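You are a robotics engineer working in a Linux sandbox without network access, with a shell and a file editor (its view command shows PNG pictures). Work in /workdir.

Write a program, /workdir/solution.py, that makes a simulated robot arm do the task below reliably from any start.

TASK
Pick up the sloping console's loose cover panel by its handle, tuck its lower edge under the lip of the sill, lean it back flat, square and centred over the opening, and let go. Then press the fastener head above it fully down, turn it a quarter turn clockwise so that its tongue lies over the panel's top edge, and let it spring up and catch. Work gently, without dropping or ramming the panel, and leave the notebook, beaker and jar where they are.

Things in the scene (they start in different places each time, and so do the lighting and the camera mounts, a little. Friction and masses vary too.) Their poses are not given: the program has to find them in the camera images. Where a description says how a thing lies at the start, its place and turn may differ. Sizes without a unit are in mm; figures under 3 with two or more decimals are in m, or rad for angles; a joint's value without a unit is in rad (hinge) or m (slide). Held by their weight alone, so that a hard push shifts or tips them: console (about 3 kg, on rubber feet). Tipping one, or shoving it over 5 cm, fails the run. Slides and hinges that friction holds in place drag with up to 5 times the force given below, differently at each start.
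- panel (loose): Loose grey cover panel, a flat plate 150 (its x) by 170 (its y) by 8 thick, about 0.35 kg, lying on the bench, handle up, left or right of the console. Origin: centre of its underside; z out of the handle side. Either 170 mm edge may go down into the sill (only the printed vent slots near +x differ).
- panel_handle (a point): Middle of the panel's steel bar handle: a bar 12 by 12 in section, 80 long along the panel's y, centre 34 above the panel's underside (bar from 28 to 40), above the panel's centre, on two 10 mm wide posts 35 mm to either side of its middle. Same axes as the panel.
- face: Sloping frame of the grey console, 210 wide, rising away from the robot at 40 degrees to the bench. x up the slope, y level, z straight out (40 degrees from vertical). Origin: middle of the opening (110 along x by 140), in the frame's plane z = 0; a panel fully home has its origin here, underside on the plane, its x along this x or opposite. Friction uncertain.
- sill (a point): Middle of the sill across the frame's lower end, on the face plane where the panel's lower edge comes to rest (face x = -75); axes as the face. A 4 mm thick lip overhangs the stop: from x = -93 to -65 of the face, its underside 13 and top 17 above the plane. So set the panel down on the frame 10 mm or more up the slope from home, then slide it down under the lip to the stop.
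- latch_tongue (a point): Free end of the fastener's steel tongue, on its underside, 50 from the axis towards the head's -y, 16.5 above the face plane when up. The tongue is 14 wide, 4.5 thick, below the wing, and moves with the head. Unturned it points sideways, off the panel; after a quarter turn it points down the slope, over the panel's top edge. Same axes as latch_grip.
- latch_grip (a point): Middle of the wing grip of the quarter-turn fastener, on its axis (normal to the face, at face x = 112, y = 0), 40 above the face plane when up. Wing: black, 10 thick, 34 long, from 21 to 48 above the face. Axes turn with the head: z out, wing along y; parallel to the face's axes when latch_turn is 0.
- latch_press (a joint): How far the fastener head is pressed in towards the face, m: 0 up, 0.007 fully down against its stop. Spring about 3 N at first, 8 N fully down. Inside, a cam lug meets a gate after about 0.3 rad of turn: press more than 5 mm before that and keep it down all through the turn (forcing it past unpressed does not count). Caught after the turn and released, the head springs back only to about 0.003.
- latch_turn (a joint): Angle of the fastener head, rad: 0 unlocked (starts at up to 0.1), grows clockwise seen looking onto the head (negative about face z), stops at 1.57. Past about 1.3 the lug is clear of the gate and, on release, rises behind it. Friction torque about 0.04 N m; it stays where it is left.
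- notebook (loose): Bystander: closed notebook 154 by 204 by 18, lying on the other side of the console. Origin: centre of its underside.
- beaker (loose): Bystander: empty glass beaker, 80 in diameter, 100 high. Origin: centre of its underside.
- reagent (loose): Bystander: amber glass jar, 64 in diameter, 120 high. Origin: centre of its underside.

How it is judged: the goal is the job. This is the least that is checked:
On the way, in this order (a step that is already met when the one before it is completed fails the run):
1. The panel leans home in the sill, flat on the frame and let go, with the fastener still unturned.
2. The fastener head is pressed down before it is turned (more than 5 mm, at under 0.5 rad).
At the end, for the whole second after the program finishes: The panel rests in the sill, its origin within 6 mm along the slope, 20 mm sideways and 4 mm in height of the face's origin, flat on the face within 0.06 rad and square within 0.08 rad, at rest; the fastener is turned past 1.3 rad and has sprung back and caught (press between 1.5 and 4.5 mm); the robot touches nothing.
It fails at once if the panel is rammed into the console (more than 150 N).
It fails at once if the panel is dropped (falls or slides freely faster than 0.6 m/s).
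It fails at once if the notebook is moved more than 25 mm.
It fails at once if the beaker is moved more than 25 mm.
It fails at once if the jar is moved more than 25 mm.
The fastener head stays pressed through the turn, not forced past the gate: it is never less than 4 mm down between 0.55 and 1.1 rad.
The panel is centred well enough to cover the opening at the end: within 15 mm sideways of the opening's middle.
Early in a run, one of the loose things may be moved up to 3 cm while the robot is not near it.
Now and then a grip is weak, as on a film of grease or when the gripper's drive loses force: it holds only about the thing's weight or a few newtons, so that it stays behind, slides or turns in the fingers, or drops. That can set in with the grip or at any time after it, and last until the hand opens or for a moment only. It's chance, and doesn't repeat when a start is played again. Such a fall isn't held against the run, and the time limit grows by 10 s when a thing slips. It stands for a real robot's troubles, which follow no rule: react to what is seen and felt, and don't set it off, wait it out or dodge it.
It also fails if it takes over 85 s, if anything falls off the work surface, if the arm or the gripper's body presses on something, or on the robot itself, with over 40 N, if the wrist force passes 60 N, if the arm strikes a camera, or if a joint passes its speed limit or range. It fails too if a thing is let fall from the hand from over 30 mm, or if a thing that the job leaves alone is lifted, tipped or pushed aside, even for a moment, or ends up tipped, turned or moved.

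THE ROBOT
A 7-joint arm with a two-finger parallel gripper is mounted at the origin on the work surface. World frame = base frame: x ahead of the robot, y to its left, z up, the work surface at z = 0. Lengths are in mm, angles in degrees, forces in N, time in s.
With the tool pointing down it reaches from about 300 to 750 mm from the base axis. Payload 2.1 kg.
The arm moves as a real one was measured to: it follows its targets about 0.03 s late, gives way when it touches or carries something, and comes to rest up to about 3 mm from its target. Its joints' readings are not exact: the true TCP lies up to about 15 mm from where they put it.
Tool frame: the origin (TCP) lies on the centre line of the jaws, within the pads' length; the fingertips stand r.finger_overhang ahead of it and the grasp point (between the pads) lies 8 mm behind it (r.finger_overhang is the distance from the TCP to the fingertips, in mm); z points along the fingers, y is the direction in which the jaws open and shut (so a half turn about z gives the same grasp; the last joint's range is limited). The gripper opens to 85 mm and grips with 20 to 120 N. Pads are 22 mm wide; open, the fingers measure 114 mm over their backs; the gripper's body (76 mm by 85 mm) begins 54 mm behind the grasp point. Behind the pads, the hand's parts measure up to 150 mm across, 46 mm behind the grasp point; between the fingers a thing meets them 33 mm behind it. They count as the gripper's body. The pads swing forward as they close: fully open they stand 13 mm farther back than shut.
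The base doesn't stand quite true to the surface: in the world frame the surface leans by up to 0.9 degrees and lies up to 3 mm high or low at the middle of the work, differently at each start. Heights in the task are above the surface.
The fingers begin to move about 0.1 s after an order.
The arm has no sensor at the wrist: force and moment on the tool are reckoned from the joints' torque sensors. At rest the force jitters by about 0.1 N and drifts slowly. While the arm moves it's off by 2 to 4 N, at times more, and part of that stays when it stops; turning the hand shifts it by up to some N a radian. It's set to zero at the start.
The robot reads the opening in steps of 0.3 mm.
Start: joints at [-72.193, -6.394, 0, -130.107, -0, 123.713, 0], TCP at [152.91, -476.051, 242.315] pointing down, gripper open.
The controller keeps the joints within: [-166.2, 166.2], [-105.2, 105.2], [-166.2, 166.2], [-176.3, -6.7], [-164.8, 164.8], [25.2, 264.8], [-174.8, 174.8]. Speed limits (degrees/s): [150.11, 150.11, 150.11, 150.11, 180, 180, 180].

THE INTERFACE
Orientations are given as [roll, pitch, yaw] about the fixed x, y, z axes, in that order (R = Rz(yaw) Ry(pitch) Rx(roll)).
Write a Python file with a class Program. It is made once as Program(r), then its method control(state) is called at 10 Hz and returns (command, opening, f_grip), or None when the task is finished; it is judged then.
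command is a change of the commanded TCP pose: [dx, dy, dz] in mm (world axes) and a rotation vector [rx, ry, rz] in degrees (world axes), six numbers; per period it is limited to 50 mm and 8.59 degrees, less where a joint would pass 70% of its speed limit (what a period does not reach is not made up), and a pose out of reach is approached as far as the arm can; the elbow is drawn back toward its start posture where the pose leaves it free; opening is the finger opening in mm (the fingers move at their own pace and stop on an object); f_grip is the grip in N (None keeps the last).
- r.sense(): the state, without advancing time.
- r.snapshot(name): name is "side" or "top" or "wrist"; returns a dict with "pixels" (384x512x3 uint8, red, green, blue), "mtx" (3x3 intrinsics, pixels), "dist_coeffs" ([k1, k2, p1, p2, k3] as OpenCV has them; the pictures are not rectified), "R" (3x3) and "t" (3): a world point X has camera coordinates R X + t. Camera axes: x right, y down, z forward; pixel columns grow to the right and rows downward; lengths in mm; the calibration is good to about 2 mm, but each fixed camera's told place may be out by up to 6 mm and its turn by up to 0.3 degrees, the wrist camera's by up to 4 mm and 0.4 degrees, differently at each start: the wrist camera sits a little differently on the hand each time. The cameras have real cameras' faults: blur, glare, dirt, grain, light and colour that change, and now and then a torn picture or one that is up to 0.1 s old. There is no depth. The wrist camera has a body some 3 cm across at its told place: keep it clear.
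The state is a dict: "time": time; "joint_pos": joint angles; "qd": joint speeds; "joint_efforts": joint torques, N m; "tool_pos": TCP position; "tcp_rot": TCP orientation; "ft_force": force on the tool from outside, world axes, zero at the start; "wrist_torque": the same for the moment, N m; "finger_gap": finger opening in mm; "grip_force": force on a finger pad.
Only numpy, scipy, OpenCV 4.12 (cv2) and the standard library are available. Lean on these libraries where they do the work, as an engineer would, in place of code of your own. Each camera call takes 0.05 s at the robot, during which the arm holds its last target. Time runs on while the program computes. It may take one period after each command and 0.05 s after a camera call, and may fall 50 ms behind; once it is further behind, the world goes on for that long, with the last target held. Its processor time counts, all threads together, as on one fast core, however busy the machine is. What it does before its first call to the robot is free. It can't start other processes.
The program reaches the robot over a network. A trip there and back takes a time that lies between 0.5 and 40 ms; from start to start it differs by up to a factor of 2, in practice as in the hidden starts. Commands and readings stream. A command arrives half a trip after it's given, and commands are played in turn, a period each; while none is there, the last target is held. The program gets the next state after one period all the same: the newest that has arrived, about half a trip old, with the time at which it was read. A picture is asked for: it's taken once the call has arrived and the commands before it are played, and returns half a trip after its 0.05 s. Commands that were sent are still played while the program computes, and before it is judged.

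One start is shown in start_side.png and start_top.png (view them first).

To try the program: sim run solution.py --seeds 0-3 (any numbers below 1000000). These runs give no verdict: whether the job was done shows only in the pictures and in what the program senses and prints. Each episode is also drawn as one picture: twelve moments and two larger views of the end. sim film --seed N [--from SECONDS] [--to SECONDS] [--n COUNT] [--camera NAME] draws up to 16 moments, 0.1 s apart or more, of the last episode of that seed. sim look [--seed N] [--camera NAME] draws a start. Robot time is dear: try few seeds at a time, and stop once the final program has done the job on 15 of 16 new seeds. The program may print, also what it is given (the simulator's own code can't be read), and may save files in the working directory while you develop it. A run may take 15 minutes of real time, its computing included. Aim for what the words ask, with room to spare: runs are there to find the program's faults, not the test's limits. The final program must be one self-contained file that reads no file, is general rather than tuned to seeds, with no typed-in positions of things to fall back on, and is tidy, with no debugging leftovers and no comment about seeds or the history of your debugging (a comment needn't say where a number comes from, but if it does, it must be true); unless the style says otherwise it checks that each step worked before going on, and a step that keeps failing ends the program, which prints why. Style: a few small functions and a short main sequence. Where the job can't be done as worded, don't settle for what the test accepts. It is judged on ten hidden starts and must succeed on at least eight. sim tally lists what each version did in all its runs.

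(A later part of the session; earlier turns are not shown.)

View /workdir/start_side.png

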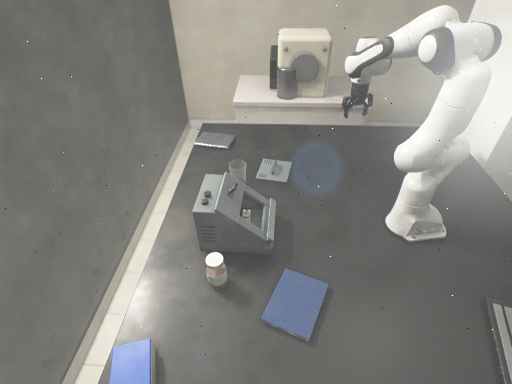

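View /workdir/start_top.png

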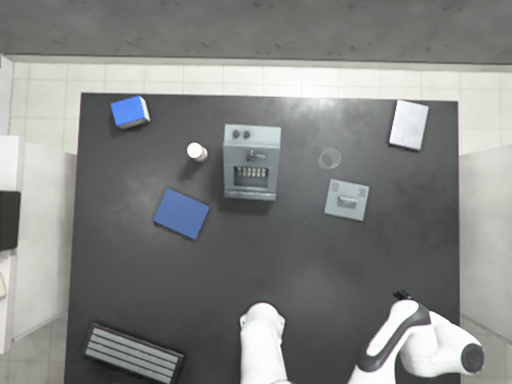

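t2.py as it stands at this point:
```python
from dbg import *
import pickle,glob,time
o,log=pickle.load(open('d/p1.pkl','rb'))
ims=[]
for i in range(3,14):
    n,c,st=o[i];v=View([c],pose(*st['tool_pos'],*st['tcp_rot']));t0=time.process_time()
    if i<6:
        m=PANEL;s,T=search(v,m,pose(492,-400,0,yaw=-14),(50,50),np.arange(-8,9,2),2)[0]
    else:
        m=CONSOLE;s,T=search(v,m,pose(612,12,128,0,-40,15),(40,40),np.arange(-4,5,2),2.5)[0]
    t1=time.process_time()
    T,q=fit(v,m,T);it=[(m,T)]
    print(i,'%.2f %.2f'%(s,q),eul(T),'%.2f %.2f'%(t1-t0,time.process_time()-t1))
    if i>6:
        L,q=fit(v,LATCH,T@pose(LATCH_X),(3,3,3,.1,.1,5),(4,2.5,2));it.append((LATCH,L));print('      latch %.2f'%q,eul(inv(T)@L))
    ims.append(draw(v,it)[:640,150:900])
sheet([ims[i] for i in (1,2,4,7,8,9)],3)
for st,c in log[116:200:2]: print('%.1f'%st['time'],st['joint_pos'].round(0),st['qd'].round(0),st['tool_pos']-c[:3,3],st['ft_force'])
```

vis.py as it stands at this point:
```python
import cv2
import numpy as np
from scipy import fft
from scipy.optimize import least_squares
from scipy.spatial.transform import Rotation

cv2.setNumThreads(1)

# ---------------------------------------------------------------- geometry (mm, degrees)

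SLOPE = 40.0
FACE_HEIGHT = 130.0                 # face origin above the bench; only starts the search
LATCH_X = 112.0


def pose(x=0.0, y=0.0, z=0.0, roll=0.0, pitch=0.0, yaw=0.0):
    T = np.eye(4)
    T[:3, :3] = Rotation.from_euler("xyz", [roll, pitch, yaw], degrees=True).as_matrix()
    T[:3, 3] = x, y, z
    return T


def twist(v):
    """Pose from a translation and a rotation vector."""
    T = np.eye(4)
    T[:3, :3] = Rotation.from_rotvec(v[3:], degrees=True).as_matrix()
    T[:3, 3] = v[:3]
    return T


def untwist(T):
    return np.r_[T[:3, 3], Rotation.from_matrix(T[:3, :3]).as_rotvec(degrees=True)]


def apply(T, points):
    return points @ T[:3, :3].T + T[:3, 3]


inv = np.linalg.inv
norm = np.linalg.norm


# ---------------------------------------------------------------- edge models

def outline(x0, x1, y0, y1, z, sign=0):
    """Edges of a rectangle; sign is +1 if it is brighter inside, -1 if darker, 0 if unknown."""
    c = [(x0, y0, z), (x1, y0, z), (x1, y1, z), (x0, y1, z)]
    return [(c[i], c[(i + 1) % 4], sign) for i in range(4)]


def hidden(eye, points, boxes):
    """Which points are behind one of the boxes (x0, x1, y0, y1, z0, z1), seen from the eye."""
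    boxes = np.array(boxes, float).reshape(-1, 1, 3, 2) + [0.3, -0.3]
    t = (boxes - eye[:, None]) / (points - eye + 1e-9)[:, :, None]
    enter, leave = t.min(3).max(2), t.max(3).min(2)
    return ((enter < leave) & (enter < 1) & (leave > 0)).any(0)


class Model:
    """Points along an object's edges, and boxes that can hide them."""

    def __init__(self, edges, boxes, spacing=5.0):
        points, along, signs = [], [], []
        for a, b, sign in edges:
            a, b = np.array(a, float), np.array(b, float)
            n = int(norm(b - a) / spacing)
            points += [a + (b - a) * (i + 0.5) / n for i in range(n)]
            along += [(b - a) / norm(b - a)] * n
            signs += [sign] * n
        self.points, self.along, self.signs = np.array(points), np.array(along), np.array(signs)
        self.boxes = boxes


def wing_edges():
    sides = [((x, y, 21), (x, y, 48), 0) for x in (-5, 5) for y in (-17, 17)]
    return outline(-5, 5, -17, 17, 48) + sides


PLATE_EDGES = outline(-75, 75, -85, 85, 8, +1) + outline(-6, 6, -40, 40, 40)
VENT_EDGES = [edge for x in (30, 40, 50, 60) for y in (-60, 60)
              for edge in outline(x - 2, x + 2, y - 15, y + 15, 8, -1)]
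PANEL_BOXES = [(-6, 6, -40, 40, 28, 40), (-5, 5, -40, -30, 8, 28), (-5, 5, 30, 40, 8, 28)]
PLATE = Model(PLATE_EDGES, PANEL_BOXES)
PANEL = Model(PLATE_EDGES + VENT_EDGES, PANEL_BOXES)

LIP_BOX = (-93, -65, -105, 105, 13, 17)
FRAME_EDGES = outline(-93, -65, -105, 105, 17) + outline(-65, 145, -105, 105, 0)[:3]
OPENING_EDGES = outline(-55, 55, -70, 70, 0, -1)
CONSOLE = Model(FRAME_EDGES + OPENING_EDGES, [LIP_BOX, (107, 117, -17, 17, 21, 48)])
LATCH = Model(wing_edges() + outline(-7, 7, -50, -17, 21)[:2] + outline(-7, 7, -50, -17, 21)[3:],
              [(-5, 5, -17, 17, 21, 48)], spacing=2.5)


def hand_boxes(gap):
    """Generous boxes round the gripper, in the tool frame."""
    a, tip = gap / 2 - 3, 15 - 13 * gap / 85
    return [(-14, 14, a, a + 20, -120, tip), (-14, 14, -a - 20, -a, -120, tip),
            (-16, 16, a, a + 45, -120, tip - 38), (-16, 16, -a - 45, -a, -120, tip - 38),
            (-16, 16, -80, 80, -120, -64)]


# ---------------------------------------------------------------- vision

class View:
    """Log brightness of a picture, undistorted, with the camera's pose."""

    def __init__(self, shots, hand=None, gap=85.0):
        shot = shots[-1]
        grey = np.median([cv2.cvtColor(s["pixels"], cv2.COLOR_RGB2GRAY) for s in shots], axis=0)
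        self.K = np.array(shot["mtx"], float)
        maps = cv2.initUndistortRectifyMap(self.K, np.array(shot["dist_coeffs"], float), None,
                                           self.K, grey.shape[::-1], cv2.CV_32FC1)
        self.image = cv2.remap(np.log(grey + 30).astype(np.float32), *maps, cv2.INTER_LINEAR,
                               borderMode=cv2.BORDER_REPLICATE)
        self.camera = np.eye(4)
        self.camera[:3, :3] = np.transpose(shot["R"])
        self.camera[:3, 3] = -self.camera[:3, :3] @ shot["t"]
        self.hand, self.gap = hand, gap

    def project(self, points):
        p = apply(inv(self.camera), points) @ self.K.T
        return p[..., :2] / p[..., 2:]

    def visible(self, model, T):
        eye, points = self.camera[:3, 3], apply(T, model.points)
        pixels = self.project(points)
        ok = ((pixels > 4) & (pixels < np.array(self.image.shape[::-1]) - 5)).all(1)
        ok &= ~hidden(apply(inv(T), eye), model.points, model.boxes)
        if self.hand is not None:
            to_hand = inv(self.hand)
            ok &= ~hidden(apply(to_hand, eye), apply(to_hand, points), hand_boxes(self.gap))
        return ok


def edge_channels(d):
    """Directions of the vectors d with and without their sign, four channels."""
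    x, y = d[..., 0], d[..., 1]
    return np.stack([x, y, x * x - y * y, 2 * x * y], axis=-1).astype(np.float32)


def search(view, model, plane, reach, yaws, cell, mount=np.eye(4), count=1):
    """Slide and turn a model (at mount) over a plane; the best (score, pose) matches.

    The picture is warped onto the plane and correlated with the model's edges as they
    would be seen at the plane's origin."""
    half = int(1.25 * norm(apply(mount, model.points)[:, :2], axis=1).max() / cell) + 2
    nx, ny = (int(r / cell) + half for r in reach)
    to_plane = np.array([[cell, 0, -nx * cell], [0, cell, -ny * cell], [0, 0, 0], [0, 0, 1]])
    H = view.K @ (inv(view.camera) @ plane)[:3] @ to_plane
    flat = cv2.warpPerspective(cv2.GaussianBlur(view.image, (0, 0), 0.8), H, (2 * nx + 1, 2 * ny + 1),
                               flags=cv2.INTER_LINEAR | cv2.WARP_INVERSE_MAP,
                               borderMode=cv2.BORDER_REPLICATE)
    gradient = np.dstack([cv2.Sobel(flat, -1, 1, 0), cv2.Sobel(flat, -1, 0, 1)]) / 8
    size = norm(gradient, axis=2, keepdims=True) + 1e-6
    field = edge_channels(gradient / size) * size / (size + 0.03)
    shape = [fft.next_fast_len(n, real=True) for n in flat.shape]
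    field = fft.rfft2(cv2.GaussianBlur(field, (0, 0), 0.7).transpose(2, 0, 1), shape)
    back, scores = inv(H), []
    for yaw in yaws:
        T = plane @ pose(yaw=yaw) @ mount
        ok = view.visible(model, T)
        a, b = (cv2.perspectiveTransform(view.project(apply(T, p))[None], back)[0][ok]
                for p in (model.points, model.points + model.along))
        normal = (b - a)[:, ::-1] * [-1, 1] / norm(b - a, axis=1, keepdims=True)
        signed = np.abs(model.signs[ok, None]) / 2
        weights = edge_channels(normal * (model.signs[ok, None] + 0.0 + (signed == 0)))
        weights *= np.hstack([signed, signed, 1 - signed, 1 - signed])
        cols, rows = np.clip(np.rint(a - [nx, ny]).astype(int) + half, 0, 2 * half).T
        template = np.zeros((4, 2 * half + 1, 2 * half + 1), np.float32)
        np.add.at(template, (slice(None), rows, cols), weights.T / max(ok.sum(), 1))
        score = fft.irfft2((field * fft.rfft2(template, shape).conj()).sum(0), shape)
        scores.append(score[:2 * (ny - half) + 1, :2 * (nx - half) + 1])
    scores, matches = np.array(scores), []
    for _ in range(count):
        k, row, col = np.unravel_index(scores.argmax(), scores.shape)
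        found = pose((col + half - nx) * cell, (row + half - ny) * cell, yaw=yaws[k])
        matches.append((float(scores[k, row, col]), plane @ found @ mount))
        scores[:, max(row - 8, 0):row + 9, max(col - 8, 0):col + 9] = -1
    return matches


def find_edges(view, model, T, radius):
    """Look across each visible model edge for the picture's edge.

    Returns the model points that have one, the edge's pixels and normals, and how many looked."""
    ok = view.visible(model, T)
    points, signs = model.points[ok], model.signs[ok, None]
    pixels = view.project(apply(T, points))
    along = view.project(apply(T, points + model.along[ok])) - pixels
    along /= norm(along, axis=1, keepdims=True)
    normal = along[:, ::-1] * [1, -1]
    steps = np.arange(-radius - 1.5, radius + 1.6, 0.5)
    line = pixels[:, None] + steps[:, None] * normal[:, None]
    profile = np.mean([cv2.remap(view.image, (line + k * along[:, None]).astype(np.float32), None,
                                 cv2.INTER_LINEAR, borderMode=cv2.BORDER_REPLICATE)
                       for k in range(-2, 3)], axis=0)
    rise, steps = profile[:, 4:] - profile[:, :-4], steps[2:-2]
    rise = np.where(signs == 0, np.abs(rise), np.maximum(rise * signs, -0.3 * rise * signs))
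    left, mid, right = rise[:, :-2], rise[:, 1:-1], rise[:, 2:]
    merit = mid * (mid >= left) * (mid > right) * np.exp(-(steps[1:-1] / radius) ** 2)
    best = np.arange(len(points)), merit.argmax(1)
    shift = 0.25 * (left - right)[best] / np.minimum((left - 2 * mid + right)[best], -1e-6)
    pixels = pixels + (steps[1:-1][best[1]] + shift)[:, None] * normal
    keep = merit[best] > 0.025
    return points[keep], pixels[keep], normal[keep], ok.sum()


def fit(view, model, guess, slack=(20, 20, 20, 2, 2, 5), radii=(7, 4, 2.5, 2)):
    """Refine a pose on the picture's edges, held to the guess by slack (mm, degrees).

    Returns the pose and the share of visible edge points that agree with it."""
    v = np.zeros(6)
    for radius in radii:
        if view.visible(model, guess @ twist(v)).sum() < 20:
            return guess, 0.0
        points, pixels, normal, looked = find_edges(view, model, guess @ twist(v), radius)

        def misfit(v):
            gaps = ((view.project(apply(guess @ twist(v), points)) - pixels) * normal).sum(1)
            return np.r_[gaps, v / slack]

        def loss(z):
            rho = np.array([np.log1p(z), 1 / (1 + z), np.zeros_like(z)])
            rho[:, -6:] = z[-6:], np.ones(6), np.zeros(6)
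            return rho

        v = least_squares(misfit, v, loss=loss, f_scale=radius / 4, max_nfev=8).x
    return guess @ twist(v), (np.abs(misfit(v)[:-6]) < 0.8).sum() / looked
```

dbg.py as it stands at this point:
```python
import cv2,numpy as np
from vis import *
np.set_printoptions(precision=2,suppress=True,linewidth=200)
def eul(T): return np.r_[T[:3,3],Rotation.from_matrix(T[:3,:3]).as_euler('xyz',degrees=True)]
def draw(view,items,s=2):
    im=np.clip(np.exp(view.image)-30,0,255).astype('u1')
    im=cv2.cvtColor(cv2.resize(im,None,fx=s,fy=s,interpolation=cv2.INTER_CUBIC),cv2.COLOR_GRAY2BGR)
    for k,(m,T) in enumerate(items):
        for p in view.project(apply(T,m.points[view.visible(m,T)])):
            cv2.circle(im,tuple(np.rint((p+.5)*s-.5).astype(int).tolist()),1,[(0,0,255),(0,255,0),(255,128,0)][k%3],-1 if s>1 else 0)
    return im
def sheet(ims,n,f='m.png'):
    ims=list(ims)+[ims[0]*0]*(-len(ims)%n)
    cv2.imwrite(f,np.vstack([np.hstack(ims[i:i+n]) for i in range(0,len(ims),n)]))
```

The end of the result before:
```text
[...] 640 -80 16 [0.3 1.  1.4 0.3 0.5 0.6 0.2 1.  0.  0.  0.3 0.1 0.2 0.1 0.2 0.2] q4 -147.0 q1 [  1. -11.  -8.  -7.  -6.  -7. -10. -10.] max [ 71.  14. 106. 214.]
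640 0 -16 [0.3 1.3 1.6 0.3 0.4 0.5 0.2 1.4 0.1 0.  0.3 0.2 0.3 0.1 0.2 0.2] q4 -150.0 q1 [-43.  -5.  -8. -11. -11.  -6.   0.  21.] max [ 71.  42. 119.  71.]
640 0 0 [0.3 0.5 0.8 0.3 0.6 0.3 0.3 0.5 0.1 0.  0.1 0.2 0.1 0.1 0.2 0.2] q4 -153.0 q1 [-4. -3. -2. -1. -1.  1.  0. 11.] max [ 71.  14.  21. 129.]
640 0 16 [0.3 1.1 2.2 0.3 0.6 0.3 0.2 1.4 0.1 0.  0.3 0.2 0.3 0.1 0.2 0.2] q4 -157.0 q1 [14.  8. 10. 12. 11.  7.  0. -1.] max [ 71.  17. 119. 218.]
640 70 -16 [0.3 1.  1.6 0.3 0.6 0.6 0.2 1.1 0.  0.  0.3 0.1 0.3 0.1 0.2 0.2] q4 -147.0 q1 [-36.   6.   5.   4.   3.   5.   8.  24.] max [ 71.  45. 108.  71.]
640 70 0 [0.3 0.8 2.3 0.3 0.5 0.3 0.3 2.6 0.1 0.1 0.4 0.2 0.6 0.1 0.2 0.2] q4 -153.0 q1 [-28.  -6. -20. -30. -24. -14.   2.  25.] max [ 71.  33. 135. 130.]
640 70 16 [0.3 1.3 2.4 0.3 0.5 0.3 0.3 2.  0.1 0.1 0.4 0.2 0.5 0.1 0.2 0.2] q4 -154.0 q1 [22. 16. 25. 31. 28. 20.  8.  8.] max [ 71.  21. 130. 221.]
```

```bash
cd /workdir; cat > solution.py <<'E'
"""Fit the console's cover panel under the sill and lock it with the quarter-turn fastener.

The fixed cameras find things roughly. The wrist camera measures them from close by, by
fitting edge models, and the contacts are made by feel. Steps that move the arm are
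generators, which yield one command per control period. Units: mm, degrees, N, s.
"""
import cv2
import numpy as np
from numpy.linalg import inv, norm
from scipy import fft
from scipy.ndimage import uniform_filter1d
from scipy.optimize import least_squares
from scipy.spatial.transform import Rotation, Slerp

cv2.setNumThreads(1)

PERIOD = 0.1
JOINT_SPEEDS = np.array([150, 150, 150, 150, 180, 180, 180])
TRIES = 4

SLOPE = 40.0
FACE_HEIGHT = 130.0     # of the face's origin above the bench
SILL_X = -75.0
LATCH_X = 112.0
HANDLE_TCP = 26.0       # TCP above the panel's underside: the bar is at the grasp point
WING_TCP = 36.0         # TCP above the face: the fingertips are just above the tongue
SET_DOWN_X = -53.0      # the lower edge lands here: clear of the lip, the top edge of the wing
TUCK_TILT = 12.0        # top edge raised while the lower edge goes under the lip
PRESS_FORCE = 16.0      # twice the fastener's spring at its stop


class StepFailed(Exception):
    """A step did not work; the message says how."""


# ---------------------------------------------------------------- poses

def pose(x=0.0, y=0.0, z=0.0, roll=0.0, pitch=0.0, yaw=0.0):
    T = np.eye(4)
    T[:3, :3] = Rotation.from_euler("xyz", [roll, pitch, yaw], degrees=True).as_matrix()
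    T[:3, 3] = x, y, z
    return T


def twist(v):
    """Pose from a translation and a rotation vector."""
    T = np.eye(4)
    T[:3, :3] = cv2.Rodrigues(np.radians(v[3:]))[0]
    T[:3, 3] = v[:3]
    return T


def change(A, B):
    """Translation and rotation vector, in world axes, that take pose A to pose B."""
    turn = Rotation.from_matrix(B[:3, :3] @ A[:3, :3].T)
    return np.r_[B[:3, 3] - A[:3, 3], turn.as_rotvec(degrees=True)]


def apply(T, points):
    return points @ T[:3, :3].T + T[:3, 3]


def shifted(T, offset):
    return pose(*offset) @ T


def hand_at(x, y, z, yaw):
    """Tool pose with the fingers pointing along -z."""
    return pose(x, y, z, roll=180, yaw=yaw)


def heading(v):
    return np.degrees(np.arctan2(v[1], v[0]))


def wrap(angle, span=360.0):
    return (angle + span / 2) % span - span / 2


def tilt(T):
    return np.degrees(np.arccos(np.clip(T[2, 2], -1, 1)))


# ---------------------------------------------------------------- edge models

def outline(x0, x1, y0, y1, z, sign=0):
    """Edges of a rectangle; sign is +1 if it is brighter inside, -1 if darker, 0 if unknown."""
    c = [(x0, y0, z), (x1, y0, z), (x1, y1, z), (x0, y1, z)]
    return [(c[i], c[(i + 1) % 4], sign) for i in range(4)]


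def hidden(eye, points, boxes):
    """Which points lie behind one of the boxes (x0, x1, y0, y1, z0, z1), seen from the eye."""
    boxes = np.array(boxes, float).reshape(-1, 1, 3, 2) + [0.3, -0.3]
    t = (boxes - eye[:, None]) / (points - eye + 1e-9)[:, :, None]
    enter, leave = t.min(3).max(2), t.max(3).min(2)
    return ((enter < leave) & (enter < 1) & (leave > 0)).any(0)


class Model:
    """Points along an object's edges, and the boxes of its own that can hide them."""

    def __init__(self, edges, boxes, spacing=5.0):
        points, along, signs = [], [], []
        for a, b, sign in edges:
            a, b = np.array(a, float), np.array(b, float)
            n = int(norm(b - a) / spacing)
            points += [a + (b - a) * (i + 0.5) / n for i in range(n)]
            along += [(b - a) / norm(b - a)] * n
            signs += [sign] * n
        self.points, self.along, self.signs = np.array(points), np.array(along), np.array(signs)
        self.boxes = boxes


PLATE_EDGES = outline(-75, 75, -85, 85, 8, +1) + outline(-6, 6, -40, 40, 40)
VENT_EDGES = [edge for x in (30, 40, 50, 60) for y in (-60, 60)
              for edge in outline(x - 2, x + 2, y - 15, y + 15, 8, -1)]
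HANDLE_BOXES = [(-6, 6, -40, 40, 28, 40), (-5, 5, -40, -30, 8, 28), (-5, 5, 30, 40, 8, 28)]
PLATE = Model(PLATE_EDGES, HANDLE_BOXES)
PANEL = Model(PLATE_EDGES + VENT_EDGES, HANDLE_BOXES)
PANEL_BOXES = [(-79, 79, -89, 89, 0, 8)]

FRAME_EDGES = outline(-93, -65, -105, 105, 17) + outline(-65, 145, -105, 105, 0)[:3]
CONSOLE_BOXES = [(-93, -65, -105, 105, 13, 17), (105, 119, -19, 19, 21, 49)]
FRAME = Model(FRAME_EDGES, CONSOLE_BOXES)
CONSOLE = Model(FRAME_EDGES + outline(-55, 55, -70, 70, 0, -1), CONSOLE_BOXES)

WING_EDGES = outline(-5, 5, -17, 17, 48, -1) + outline(-5, 5, -17, 17, 21, -1)
WING_CORNERS = [((x, y, 21), (x, y, 48), 0) for x in (-5, 5) for y in (-17, 17)]
TONGUE_EDGES = [((-7, -17, 21), (-7, -50, 21), 0), ((-7, -50, 21), (7, -50, 21), 0),
                ((7, -50, 21), (7, -17, 21), 0)]
LATCH = Model(WING_EDGES + WING_CORNERS + TONGUE_EDGES, [(-5, 5, -17, 17, 21, 48)], spacing=2.0)


def finger_boxes(gap):
    """Boxes, in the tool frame, that cover the gripper in the wrist camera's picture."""
    a, tip = gap / 2 - 3, 15 - 13 * gap / 85
    return [(-14, 14, a, a + 20, -120, tip), (-14, 14, -a - 20, -a, -120, tip),
            (-16, 16, a, a + 45, -120, tip - 38), (-16, 16, -a - 45, -a, -120, tip - 38),
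            (-16, 16, -80, 80, -120, -64)]


# ---------------------------------------------------------------- vision

class View:
    """Undistorted log brightness of the median of some shots, and the camera's pose."""

    def __init__(self, shots):
        shot = shots[-1]
        grey = np.median([cv2.cvtColor(s["pixels"], cv2.COLOR_RGB2GRAY) for s in shots], axis=0)
        self.K = np.array(shot["mtx"], float)
        maps = cv2.initUndistortRectifyMap(self.K, np.array(shot["dist_coeffs"], float), None,
                                           self.K, grey.shape[::-1], cv2.CV_32FC1)
        self.image = cv2.remap(np.log(grey + 30).astype(np.float32), *maps, cv2.INTER_LINEAR,
                               borderMode=cv2.BORDER_REPLICATE)
        self.camera = np.eye(4)
        self.camera[:3, :3] = np.transpose(shot["R"])
        self.camera[:3, 3] = -self.camera[:3, :3] @ shot["t"]
        self.in_the_way = []        # (pose, boxes) of other things that hide edges

    def project(self, points):
        p = (points - self.camera[:3, 3]) @ self.camera[:3, :3] @ self.K.T
        return p[..., :2] / p[..., 2:]

    def visible(self, model, T):
        points = apply(T, model.points)
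        pixels = self.project(points)
        ok = ((pixels > 4) & (pixels < np.array(self.image.shape[::-1]) - 5)).all(1)
        for frame, boxes in [(T, model.boxes)] + self.in_the_way:
            ok &= ~hidden(apply(inv(frame), self.camera[:3, 3]), apply(inv(frame), points), boxes)
        return ok


def edge_channels(d):
    """The directions d with their sign and without it, as four channels."""
    x, y = d[..., 0], d[..., 1]
    return np.stack([x, y, x * x - y * y, 2 * x * y], axis=-1).astype(np.float32)


def search(view, model, plane, reach, yaws, cell, mount=np.eye(4)):
    """Slide and turn a model (standing at mount) over a plane; the best score and pose.

    The picture is warped onto the plane, in cells of the given size, and its edge directions
    are correlated with those that the model would show at the plane's origin."""
    half = int(1.25 * norm(apply(mount, model.points), axis=1).max() / cell) + 2
    nx, ny = (int(r / cell) + half for r in reach)
    to_plane = np.array([[cell, 0, -nx * cell], [0, cell, -ny * cell], [0, 0, 0], [0, 0, 1]])
    H = view.K @ (inv(view.camera) @ plane)[:3] @ to_plane
    flat = cv2.warpPerspective(cv2.GaussianBlur(view.image, (0, 0), 0.8), H,
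                               (2 * nx + 1, 2 * ny + 1), borderMode=cv2.BORDER_REPLICATE,
                               flags=cv2.INTER_LINEAR | cv2.WARP_INVERSE_MAP)
    gradient = np.dstack([cv2.Sobel(flat, -1, 1, 0), cv2.Sobel(flat, -1, 0, 1)]) / 8
    size = norm(gradient, axis=2, keepdims=True) + 1e-6
    field = cv2.GaussianBlur(edge_channels(gradient / size) * size / (size + 0.03), (0, 0), 0.7)
    shape = [fft.next_fast_len(n, real=True) for n in flat.shape]
    spectrum = fft.rfft2(field.transpose(2, 0, 1), shape)
    scores = []
    for yaw in yaws:
        T = plane @ pose(yaw=yaw) @ mount
        ok = view.visible(model, T)
        a, b = (cv2.perspectiveTransform(view.project(apply(T, p))[None], inv(H))[0][ok]
                for p in (model.points, model.points + model.along))
        inward = (b - a)[:, ::-1] * [-1, 1] / norm(b - a, axis=1, keepdims=True)
        sign = model.signs[ok, None] / 2
        weights = edge_channels(inward) * np.hstack([sign, sign, 1 - abs(sign), 1 - abs(sign)])
        cols, rows = np.clip(np.rint(a - [nx, ny]).astype(int) + half, 0, 2 * half).T
        template = np.zeros((4, 2 * half + 1, 2 * half + 1), np.float32)
        np.add.at(template, (slice(None), rows, cols), weights.T / max(ok.sum(), 1))
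        score = fft.irfft2((spectrum * fft.rfft2(template, shape).conj()).sum(0), shape)
        scores.append(score[:2 * (ny - half) + 1, :2 * (nx - half) + 1])
    k, row, col = np.unravel_index(np.argmax(scores), np.shape(scores))
    found = pose((col + half - nx) * cell, (row + half - ny) * cell, yaw=yaws[k])
    return scores[k][row, col], plane @ found @ mount


def find_edges(view, model, T, ok, radius):
    """Look across the chosen model points for the picture's edges, up to radius pixels away.

    Returns the model points that have an edge, and that edge's pixels and normals."""
    points, signs = model.points[ok], model.signs[ok, None]
    pixels = view.project(apply(T, points))
    along = view.project(apply(T, points + model.along[ok])) - pixels
    along /= norm(along, axis=1, keepdims=True)
    inward = along[:, ::-1] * [1, -1]
    steps = np.arange(-radius - 1.5, radius + 1.6, 0.5)
    line = pixels[:, None] + steps[:, None] * inward[:, None]
    profile = np.mean([cv2.remap(view.image, (line + k * along[:, None]).astype(np.float32), None,
                                 cv2.INTER_LINEAR, borderMode=cv2.BORDER_REPLICATE)
                       for k in range(-2, 3)], axis=0)
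    rise = profile[:, 4:] - profile[:, :-4]
    rise = np.abs(rise) * np.where(rise * signs < 0, 0.3, 1.0)
    left, mid, right, steps = rise[:, :-2], rise[:, 1:-1], rise[:, 2:], steps[3:-3]
    merit = mid * (mid >= left) * (mid > right) * np.exp(-(steps / radius) ** 2)
    best = np.arange(len(points)), merit.argmax(1)
    subpixel = 0.25 * (left - right)[best] / np.minimum((left - 2 * mid + right)[best], -1e-6)
    pixels = pixels + (steps[best[1]] + subpixel)[:, None] * inward
    keep = merit[best] > 0.025
    return points[keep], pixels[keep], inward[keep]


def edge_loss(z):
    """Cauchy loss on the edge residuals, plain squares on the last six (the prior)."""
    rho = np.array([np.log1p(z), 1 / (1 + z), np.zeros_like(z)])
    rho[:, -6:] = z[-6:], np.ones(6), np.zeros(6)
    return rho


def fit(view, model, guess, slack, radii=(6, 3.5, 2)):
    """Refine a pose on the picture's edges; slack says how loosely it is held to the guess.

    Returns the share of the visible edge points that agree with the pose, and the pose."""
    v = np.zeros(6)
    for radius in radii:
        ok = view.visible(model, guess @ twist(v))
        if ok.sum() < 20:
            return 0.0, guess
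        points, pixels, normals = find_edges(view, model, guess @ twist(v), ok, radius)

        def misfit(v):
            gaps = ((view.project(apply(guess @ twist(v), points)) - pixels) * normals).sum(1)
            return np.r_[gaps, v / slack]

        v = least_squares(misfit, v, loss=edge_loss, f_scale=radius / 4, max_nfev=6).x
    return (np.abs(misfit(v)[:-6]) < 0.8).sum() / ok.sum(), guess @ twist(v)


def locate(name, view, model, planes, reach, yaws, slack, cell=2.5, least=0.5):
    """Search for a model about some guessed poses and refine the best matches."""
    matches = [search(view, model, plane, (reach, reach), yaws, cell) for plane in planes]
    matches.sort(key=lambda match: -match[0])
    share, T = max((fit(view, model, T, slack) for _, T in matches[:3]), key=lambda f: f[0])
    if share < least:
        raise StepFailed(f"the {name} is not seen (only {share:.0%} of its edges)")
    return T


def at_heights(T, heights):
    return [T @ pose(z=z) for z in heights]


def both_ways(yaws):
    return np.r_[yaws, np.add(yaws, 180)]


def locate_face(view, model, guess, reach):
    planes = at_heights(guess, np.linspace(-0.4, 0.4, 5 if reach > 20 else 3) * reach)
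    yaws = (-3, 0, 3) if reach > 20 else (0,)
    return locate("console", view, model, planes, reach, yaws, (5, 5, 5, 0.3, 0.3, 1), least=0.45)


def locate_panel(view, guess, reach, turn):
    """The panel, lying about parallel to the guess, within reach and turn of it."""
    yaws = np.arange(-turn, turn + 1, 4)
    _, rough = search(view, PLATE, guess, (reach, reach), yaws, 3)
    return locate("panel", view, PANEL, at_heights(rough, (-8, 0, 8)), 10, both_ways((-2, 0, 2)),
                  (8, 8, 8, 1, 1, 2), cell=2, least=0.55)


def locate_held_panel(view, guess):
    """The panel in the hand, where it may have slid or swung about the jaws' axis."""
    share, T = fit(view, PANEL, guess, (5, 5, 5, 2, 2, 2))
    if share > 0.7:
        return T
    swung = [guess @ pose(z=34, roll=roll) @ pose(z=z - 34)
             for roll in (-14, -7, 0, 7, 14) for z in (0, -8, -16)]
    return locate("panel in the hand", view, PANEL, swung, 16, (0,), (8, 8, 8, 5, 5, 3), cell=2)


def locate_latch(view, face, turns):
    """Pose of the fastener's head; turns are the clockwise angles to try."""
    return locate("fastener", view, LATCH, [face @ pose(LATCH_X)], 6, np.negative(turns),
                  (4, 4, 0.3, 0.02, 0.02, 3), cell=1, least=0.35)


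def turn_of(latch, face):
    return -heading((inv(face) @ latch)[:3, 0])


# ---------------------------------------------------------------- the arm

def smooth_path(poses, speed, turn_rate, step):
    """Poses every step seconds along the waypoints, with corners and ends rounded off."""
    legs = [change(a, b) for a, b in zip(poses, poses[1:])]
    times = np.cumsum([0] + [max(norm(d[:3]) / speed, norm(d[3:]) / turn_rate, step) for d in legs])
    t = np.clip(np.arange(-0.2, times[-1] + 0.2 + step, step), 0, times[-1])
    poses = np.array(poses)
    path = np.tile(np.eye(4), (len(t), 1, 1))
    path[:, :3, :3] = Slerp(times, Rotation.from_matrix(poses[:, :3, :3]))(t).as_matrix()
    path[:, :3, 3] = np.transpose([np.interp(t, times, p) for p in poses[:, :3, 3].T])
    path = uniform_filter1d(path, int(0.4 / step) | 1, axis=0, mode="nearest")
    u, _, vt = np.linalg.svd(path[:, :3, :3])
    path[:, :3, :3] = u @ vt
    return path


class Arm:
    """Motion, touch and sight, on top of the robot's interface."""

    def __init__(self, robot):
        self.robot = robot
        self.state = robot.sense()
        self.goal = self.tcp                # the commanded TCP pose
        self.opening, self.grip = 85.0, 40.0
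        self.holding = False                # whether the fingers should have something
        self.camera_error = np.zeros(3)     # true less told place of the wrist camera, tool axes

    @property
    def tcp(self):
        return pose(*self.state["tool_pos"], *self.state["tcp_rot"])

    @property
    def force(self):
        return np.array(self.state["ft_force"])

    def look(self, camera="wrist"):
        view = View([self.robot.snapshot(camera) for _ in range(3)])
        if camera == "wrist":
            view.camera = shifted(view.camera, self.tcp[:3, :3] @ self.camera_error)
            view.in_the_way.append((self.tcp, finger_boxes(self.state["finger_gap"])))
        return view

    def step(self, goal):
        command, self.goal = change(self.goal, goal), goal
        yield command, self.opening, self.grip
        if self.holding and self.state["finger_gap"] < 5:
            self.holding = False
            raise StepFailed("it slipped out of the fingers")

    def wait(self, periods):
        for _ in range(periods):
            yield from self.step(self.goal)

    def settle(self):
        yield from self.wait(1)
        for _ in range(8):
            before = self.tcp
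            yield from self.wait(1)
            drift = change(before, self.tcp)
            if norm(drift[:3]) < 0.3 and norm(drift[3:]) < 0.1:
                return

    def follow(self, waypoints, speed, turn_rate):
        """Run along the waypoints, slowing down where a joint gets fast."""
        path = smooth_path([self.goal, *waypoints], speed, turn_rate, PERIOD / 10)
        index, paces, start_force = 0.0, [1.0, 1.0], self.force
        while index < len(path) - 1:
            load = np.max(np.abs(self.state["qd"]) / JOINT_SPEEDS) + 1e-3
            paces.append(np.clip(min(paces[-1] + 0.15, paces[-2] * 0.5 / load), 0.1, 1.0))
            index = min(index + 10 * paces[-1], len(path) - 1)
            yield from self.step(path[round(index)])
            if norm(self.force - start_force) > 30:
                yield from self.step(path[max(round(index) - 30, 0)])
                raise StepFailed("the arm ran into something")

    def move(self, *waypoints, speed=320.0, turn_rate=70.0, within=4.0):
        """Move through free space, and make up what the controller cut short."""
        for _ in range(TRIES):
            yield from self.follow(waypoints, speed, turn_rate)
            yield from self.settle()
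            self.goal, waypoints = self.tcp, waypoints[-1:]
            miss = change(self.tcp, waypoints[0])
            if norm(miss[:3]) < within and norm(miss[3:]) < 0.5 + within / 4:
                return
            speed, turn_rate = min(speed, 100.0), min(turn_rate, 30.0)
        raise StepFailed(f"the arm stays {norm(miss[:3]):.0f} mm from its target")

    def feel(self, direction, distance, force, speed=12.0, zero=None):
        """Advance until something pushes back with this force; whether it did."""
        zero = self.force if zero is None else zero
        for _ in range(int(distance / speed / PERIOD)):
            yield from self.step(shifted(self.goal, direction * speed * PERIOD))
            if (zero - self.force) @ direction > force:
                return True
        return False

    def ease(self, direction, force, zero):
        """Back off against the direction until the push along it is down to this force."""
        yield from self.wait(2)
        for _ in range(12):
            excess = (zero - self.force) @ direction - force
            if excess < 1:
                return
            yield from self.step(shifted(self.goal, -direction * min(0.05 * excess + 0.2, 1.0)))

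    def close(self, width, grip):
        """Grip something this wide."""
        self.opening, self.grip = 0.0, grip
        yield from self.wait(3)
        for _ in range(15):
            before = self.state["finger_gap"]
            yield from self.wait(1)
            if before - self.state["finger_gap"] < 0.2 and self.state["grip_force"] > grip / 2:
                break
        gap, held = self.state["finger_gap"], self.state["grip_force"]
        if abs(gap - width) > 3 or held < grip / 3:
            raise StepFailed(f"bad grip: the fingers stopped at {gap:.1f} mm with {held:.0f} N")
        self.holding = True

    def release(self, opening=40.0):
        self.holding, self.opening = False, opening
        for _ in range(12):
            yield from self.wait(1)
            if self.state["finger_gap"] > opening - 5:
                return

    def withdraw(self, distance):
        """Let go and draw the hand straight back."""
        yield from self.release()
        yield from self.move(self.goal @ pose(z=-distance), speed=150.0, within=15.0)


# ---------------------------------------------------------------- finding things

def spot_console(arm):
    """Rough pose of the face, from a fixed camera."""
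    for camera in ("top", "side"):
        score, face = search(arm.look(camera), CONSOLE, pose(570, 0, FACE_HEIGHT), (200, 250),
                             np.arange(-36, 37, 3), 4, mount=pose(pitch=-SLOPE))
        if score > 0.33:
            return face
    raise StepFailed("no fixed camera sees the console")


def spot_panel(arm, face, camera):
    """Rough pose of the panel on the bench beside the console, from a fixed camera."""
    view = arm.look(camera)
    sides = [pose(480, face[1, 3] + side * 390) for side in (-1, 1)]
    matches = [search(view, PLATE, plane, (220, 200), np.arange(-90, 90, 4), 4) for plane in sides]
    return max(matches, key=lambda match: match[0])[1]


def hand_yaw_for(face):
    """The half turn of the hand over the face that keeps the last joint in its range."""
    return -90.0 if heading(face[:3, 0]) > heading(face[:3, 3]) else 90.0


def in_front(face, yaw, ahead, left, z):
    """Pose with the hand pointing down, placed by the console's level axes."""
    return pose(*face[:2, 3], yaw=heading(face[:3, 0])) @ hand_at(-ahead, left, z, yaw)


def survey_console(arm, face, yaw):
    """Measure the bare console from where the hand will bring the panel."""
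    arm.opening = 85.0
    yield from arm.move(in_front(face, yaw / 2, 190, 0, 280), in_front(face, yaw, 130, 0, 260),
                        face @ hand_at(20, 0, 105, yaw), within=15.0)
    return locate_face(arm.look(), CONSOLE, face, 40)


def grasp_yaw(panel, liked):
    """Of the two hand yaws across the handle, the nearer to liked that the wrist can reach."""
    azimuth = heading(panel[:3, 3])
    yaw = liked + wrap(heading(panel[:3, 1]) - liked, 180)
    return yaw if abs(yaw - azimuth) < 150 else yaw - 180 * np.sign(yaw - azimuth)


def above(thing, z, yaw):
    return hand_at(*thing[:2, 3], z, yaw)


def survey_panel(arm, rough, liked):
    """Measure the panel on the bench; the pose of the hand on its handle, and its own.

    It is seen with the hand turned two ways, which also shows where the camera truly sits."""
    arm.opening = 85.0
    yaw = grasp_yaw(rough, liked)
    aside = yaw - 70 * np.sign(yaw - heading(rough[:3, 3]))
    yield from arm.move(above(rough, max(arm.tcp[2, 3] - 40, 150), aside), above(rough, 130, aside),
                        within=15.0)
    first, first_axes = locate_panel(arm.look(), rough, 70, 12), arm.tcp[:3, :3]
    yaw += wrap(heading(first[:3, 1]) - yaw, 180)
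    yield from arm.move(above(first, first[2, 3] + 95, yaw))
    panel, axes = locate_panel(arm.look(), first, 20, 0), arm.tcp[:3, :3]
    error = np.r_[np.linalg.solve((axes - first_axes)[:2, :2], (first - panel)[:2, 3]), 0]
    if norm(arm.camera_error + error) < 7:      # more than that, and the panel has moved
        arm.camera_error += error
        panel = shifted(panel, axes @ error)
    return panel


# ---------------------------------------------------------------- the panel

def grasp_panel(arm, panel):
    """Grip the handle from just above it; the panel's pose in the tool frame."""
    yaw = 90 * np.sign(panel[:3, 1] @ arm.tcp[:3, 0])
    arm.opening = 40.0
    yield from arm.move(panel @ hand_at(0, 0, HANDLE_TCP + 40, yaw),
                        panel @ hand_at(0, 0, HANDLE_TCP, yaw), speed=80.0)
    yield from arm.close(12, 80.0)
    return inv(arm.tcp) @ panel


def check_hold(arm, held):
    """Measure the panel in the hand again; its pose in the tool frame, and the view."""
    view = arm.look()
    panel = locate_held_panel(view, arm.tcp @ held)
    view.in_the_way.append((panel, PANEL_BOXES))
    return inv(arm.tcp) @ panel, view


def lift_from_bench(arm, held):
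    """Lift the panel a little, and put it back if it does not come along squarely."""
    start = arm.goal
    yield from arm.move(shifted(start, (0, 0, 25)), speed=80.0)
    now, _ = check_hold(arm, held)
    slip = change(held, now)
    if slip[2] > 5 or norm(slip[3:]) > 6:
        yield from arm.feel(np.array([0, 0, -1.0]), 25, 6.0, speed=25.0)
        raise StepFailed("the panel slides in the fingers")
    return now


def holding_at(face, held, yaw, x, z, lean):
    """Hand pose that has the panel's lower edge at (x, z) on the face, and its top leant out."""
    flip = 0 if held[1, 0] * yaw > 0 else 180
    return face @ pose(x, 0, z, pitch=-lean) @ pose(75, yaw=flip) @ inv(held)


def carry_to_face(arm, face, held, yaw):
    """Carry the panel low round to the console's front, then up and over the face."""
    level = pose(*face[:2, 3], yaw=heading(face[:3, 0]))
    x, y, z = (inv(level) @ arm.tcp)[:3, 3]
    azimuth = heading(arm.tcp[:3, 3])
    now = azimuth + wrap(heading(arm.tcp[:3, 0]) - azimuth) - heading(face[:3, 0])
    yield from arm.move(level @ hand_at(x, y, z + 30, now),
                        in_front(face, (3 * now + yaw) / 4, 225, y, z + 40),
                        in_front(face, yaw, 225, 0, z + 60), in_front(face, yaw, 190, 0, 230),
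                        holding_at(face, held, yaw, -65, 70, 0), within=10.0)


def lift_from_face(arm, face, held, yaw):
    """Draw a misplaced panel out from under the lip, if it is there, and raise it."""
    x, _, z = (inv(face) @ arm.tcp @ held)[:3, 3]
    out = max(15 - x, 0) if z < 5 else 0
    free = shifted(arm.goal, face[:3, :3] @ [out, 0, 1])
    yield from arm.move(free, speed=30.0, within=8.0)
    yield from arm.move(shifted(free, 45 * face[:3, 2]), holding_at(face, held, yaw, -65, 55, 0),
                        speed=80.0)


def seat_panel(arm, face, held, yaw):
    """Set the lower edge down, slide it under the lip to the stop and lean the panel flat."""
    held, view = check_hold(arm, held)
    yield from arm.move(holding_at(face, held, yaw, SET_DOWN_X, 32, TUCK_TILT / 2), speed=100.0)
    held, view = check_hold(arm, held)
    face = locate_face(view, FRAME, face, 14)
    up, out = face[:3, 0], face[:3, 2]
    yield from arm.move(holding_at(face, held, yaw, SET_DOWN_X, 8, TUCK_TILT),
                        speed=50.0, turn_rate=20.0, within=2.0)
    zero = arm.force
    if not (yield from arm.feel(-out, 20, 6.0, zero=zero)):
        raise StepFailed("the panel's edge did not meet the frame")
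    yield from arm.ease(-out, 2.0, zero)
    if not (yield from arm.feel(-up, SET_DOWN_X - SILL_X + 12, 10.0, speed=15.0, zero=zero)):
        raise StepFailed("the panel's edge did not meet the sill")
    yield from arm.ease(-up, 4.0, zero)
    edge = face @ pose(*(inv(face) @ arm.goal @ inv(holding_at(face, held, yaw, 0, 0, TUCK_TILT))
                         @ face)[:3, 3])
    for _ in range(int(TUCK_TILT)):
        yield from arm.step(edge @ pose(pitch=1) @ inv(edge) @ arm.goal)
        if (arm.force - zero) @ out > 12:
            break
    yield from arm.ease(-out, 4.0, zero)
    return face


def inspect_face(arm, face, yaw):
    """Look at the face from above it; its pose, and the panel's or None if it is not there."""
    arm.opening = 85.0
    yield from arm.move(shifted(arm.goal, 60 * face[:3, 2]), face @ hand_at(60, 0, 115, yaw),
                        speed=150.0, within=10.0)
    view = arm.look()
    face = locate_face(view, FRAME, face, 20)
    return face, locate_panel(view, face, 30, 8)


def is_home(panel, face):
    T = inv(face) @ panel
    x, y, z = T[:3, 3]
    print("home?", T[:3, 3], tilt(T), wrap(heading(T[:3, 0]), 180))
    return (abs(x) < 4.5 and abs(y) < 10 and abs(z) < 5 and tilt(T) < 3.5
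            and abs(wrap(heading(T[:3, 0]), 180)) < 3)


def fit_panel(arm, face, yaw):
    rough = spot_panel(arm, face, "top")
    face = yield from survey_console(arm, face, yaw)
    yield from arm.move(in_front(face, yaw, 170, 0, 280), within=30.0)
    panel = yield from survey_panel(arm, rough, heading(face[:3, 0]) + yaw)
    held = yield from grasp_panel(arm, panel)
    held = yield from lift_from_bench(arm, held)
    yield from carry_to_face(arm, face, held, yaw)
    face = yield from seat_panel(arm, face, held, yaw)
    yield from arm.release()
    face, panel = yield from inspect_face(arm, face, yaw)
    if not is_home(panel, face):
        raise StepFailed("not home")
    return face


# ---------------------------------------------------------------- the fastener

def grasp_wing(arm, face, yaw, turn):
    """Measure the head from just above it and grip its wing; how far it is turned."""
    arm.opening = 40.0
    yield from arm.move(face @ hand_at(LATCH_X, 0, 75, yaw - turn), speed=120.0)
    latch = locate_latch(arm.look(), face, turn + np.arange(-6, 10, 3))
    arm.opening = 26.0
    yield from arm.move(latch @ hand_at(0, 0, 66, yaw), latch @ hand_at(0, 0, WING_TCP, yaw),
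                        speed=60.0, within=1.2)
    return turn_of(latch, face)


def press_and_turn(arm, face, turn):
    """Press the head to its stop, turn it home while keeping it there, and let it rise."""
    out, zero = face[:3, 2], arm.force
    yield from arm.close(10, 60.0)
    top = arm.tcp
    pressed = yield from arm.feel(-out, 24, PRESS_FORCE, speed=10.0, zero=zero)
    yield from arm.wait(2)
    depth = (top - arm.tcp)[:3, 3] @ out
    if not pressed or depth < 5.5:
        raise StepFailed(f"the fastener's head did not go down to its stop ({depth:.1f} mm)")
    steps = int(np.ceil((90 - turn) / 3))
    for _ in range(steps):
        force = face[:3, :3].T @ (arm.force - zero) - [0, 0, PRESS_FORCE + 2]
        give = 0.03 * (force - np.clip(force, -4, 4))
        yield from arm.step(shifted(arm.goal, face[:3, :3] @ give) @ pose(yaw=(90 - turn) / steps))
    yield from arm.wait(2)
    yield from arm.ease(-out, 5.0, zero)


def lock_panel(arm, face, yaw):
    turn = yield from grasp_wing(arm, face, yaw, 0.0)
    yield from press_and_turn(arm, face, turn)
    yield from arm.withdraw(60)
    turn = turn_of(locate_latch(arm.look(), face, np.arange(0, 96, 5)), face)
    print("turn", turn)


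# ---------------------------------------------------------------- the job

def job(arm):
    face = spot_console(arm)
    yaw = hand_yaw_for(face)
    face = yield from fit_panel(arm, face, yaw)
    yield from lock_panel(arm, face, yaw)
    print("Done: the panel is home and the fastener is locked.")


class Program:
    def __init__(self, r):
        self.arm = Arm(r)
        self.commands = job(self.arm)

    def control(self, state):
        self.arm.state = state
        try:
            return next(self.commands, None)
        except StepFailed as why:
            print(f"Giving up: {why}.")
            return None
E
cat > hook.py <<'E'

# ======== development logging ========
import pickle as _p, inspect as _i, traceback as _tb
np.set_printoptions(precision=1,suppress=True,linewidth=200)
_L={'ticks':[],'shots':[],'loc':[]};_A=[]
def _e(T): return np.r_[T[:3,3],Rotation.from_matrix(T[:3,:3]).as_euler('xyz',degrees=True)]
_vi=View.__init__
def _v(self,shots):
    _vi(self,shots);_L['shots'].append(shots);self.k=len(_L['shots'])-1
View.__init__=_v
_fit=fit
def fit(view,model,guess,*a,**k):
    s,T=_fit(view,model,guess,*a,**k)
    name=[n for n,m in globals().items() if m is model][0]
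    _L['loc'].append(dict(k=view.k,cam=view.camera.copy(),way=list(view.in_the_way),model=name,guess=guess,T=T,s=s,t=_A[0].state['time'],tcp=_A[0].tcp))
    return s,T
_P=Program
class Program(_P):
    def __init__(s,r):
        _P.__init__(s,r);_A.append(s.arm);s.last=None;s.n=0
    def control(s,st):
        try: c=_P.control(s,st)
        except Exception: _tb.print_exc();c=None
        g=s.commands;names=[]
        while g is not None and hasattr(g,'gi_code'): names.append(g.gi_code.co_name);g=g.gi_yieldfrom
        new=_L['loc'][s.n:];s.n=len(_L['loc'])
        for m in dict.fromkeys(l['model'] for l in new):
            b=max((l for l in new if l['model']==m),key=lambda l:l['s']);b['best']=1
            print('   %.1f'%st['time'],m,'k',b['k'],'%.2f'%b['s'],_e(b['T']),'in hand %s'%_e(inv(b['tcp'])@b['T']) if s.arm.holding and m=='PANEL' else '')
        top=[n for n in names if n not in('job','step','wait','settle','follow','move','feel','ease','close','release')]
        if top!=s.last and top: print('%.1f'%st['time'],top[-1],'q',np.round(st['joint_pos']).astype(int));s.last=top
        _L['ticks'].append((st,s.arm.goal,names))
        if c is None:
            k='%d_%d'%tuple(_L['shots'][0][0]['t'][:2]*10);print('log',k,'cam',s.arm.camera_error);_p.dump(_L,open('d/run_%s.pkl'%k,'wb'))
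        return c
E
cat > go.sh <<'E'
#!/bin/bash
cd /workdir; cat solution.py hook.py $2 > dev.py; sim run dev.py --seeds $1 > last.txt 2>&1
python3 - <<'P'
import re,os
for b in re.split(r'(?m)^(?=seed \d+:)',open('last.txt').read()):
    m=re.match(r'seed (\d+):',b);k=re.search(r'log (\S+) cam',b)
    if m: open('d/s%s.txt'%m[1],'w').write(b)
    if m and k: os.replace('d/run_%s.pkl'%k[1],'d/s%s.pkl'%m[1])
P
cat last.txt
E
chmod +x go.sh; sed -i 's/^from vis import/from solution import/' dbg.py
cat > t2.py <<'E'
from dbg import *
import pickle,glob,time
o,log=pickle.load(open('d/p1.pkl','rb'))
for i in range(3,14):
    n,c,st=o[i];v=View([c]);v.in_the_way.append((pose(*st['tool_pos'],*st['tcp_rot']),finger_boxes(85)));t0=time.process_time()
    if i<6: T=locate_panel(v,pose(492,-400,0,yaw=-14),70,12)
    else: T=locate_face(v,CONSOLE,pose(612,12,128,0,-40,15),40)
    print(i,eul(T),'%.2f'%(time.process_time()-t0))
    if i>5:print('   ',eul(locate_face(v,FRAME,pose(624,3,134,0,-40,15),14)))
    if i in(7,10,11,12,13):print('    latch',eul(inv(T)@locate_latch(v,T,np.arange(-6,10,3))))
E
OMP_NUM_THREADS=1 python3 t2.py
```

```text
3 [ 502.64 -418.7    10.15   -0.96   -0.72  -13.95] 0.44
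4 [ 495.3  -432.13   10.28   -0.85    0.09  -13.97] 0.40
5 [ 495.16 -431.46   10.24   -0.77   -0.04  -13.93] 0.43
6 [627.83  -1.39 134.87  -0.46 -40.08  15.46] 0.42
    [627.9   -1.48 135.84  -0.32 -40.11  15.33]
7 [624.13   0.04 135.46  -0.36 -39.34  15.37] 0.40
    [624.1    0.11 135.41  -0.41 -39.31  15.42]
    latch [113.63  -0.06  -0.05  -0.    -0.    -1.15]
8 [622.92   0.85 133.49  -0.11 -40.16  14.99] 0.35
    [622.81   0.68 133.59  -0.02 -40.15  15.01]
9 [623.89   4.16 134.97  -0.06 -40.28  14.96] 0.37
    [623.93   4.09 135.08  -0.03 -40.33  14.96]
10 [625.01   7.94 133.73   0.25 -39.58  15.07] 0.38
    [623.92   6.69 136.95   0.09 -40.28  15.03]
    latch [114.11   0.18  -0.04   0.     0.    -2.2 ]
11 [622.83   7.14 133.96   0.19 -40.22  14.93] 0.34
    [622.32   7.32 135.46  -0.38 -40.61  15.13]
    latch [111.76  -0.04  -0.12   0.    -0.    -3.11]
12 [624.18   6.01 134.31   0.28 -39.97  14.81] 0.41
    [624.33   6.01 134.83   0.28 -39.85  14.82]
    latch [110.36   0.46  -0.1    0.    -0.    -1.54]
13 [620.52  -1.77 132.22  -0.16 -40.23  15.06] 0.43
    [621.42  -1.66 133.2   -0.07 -40.1   15.07]
    latch [116.6    0.98  -0.09   0.     0.    -1.79]
```

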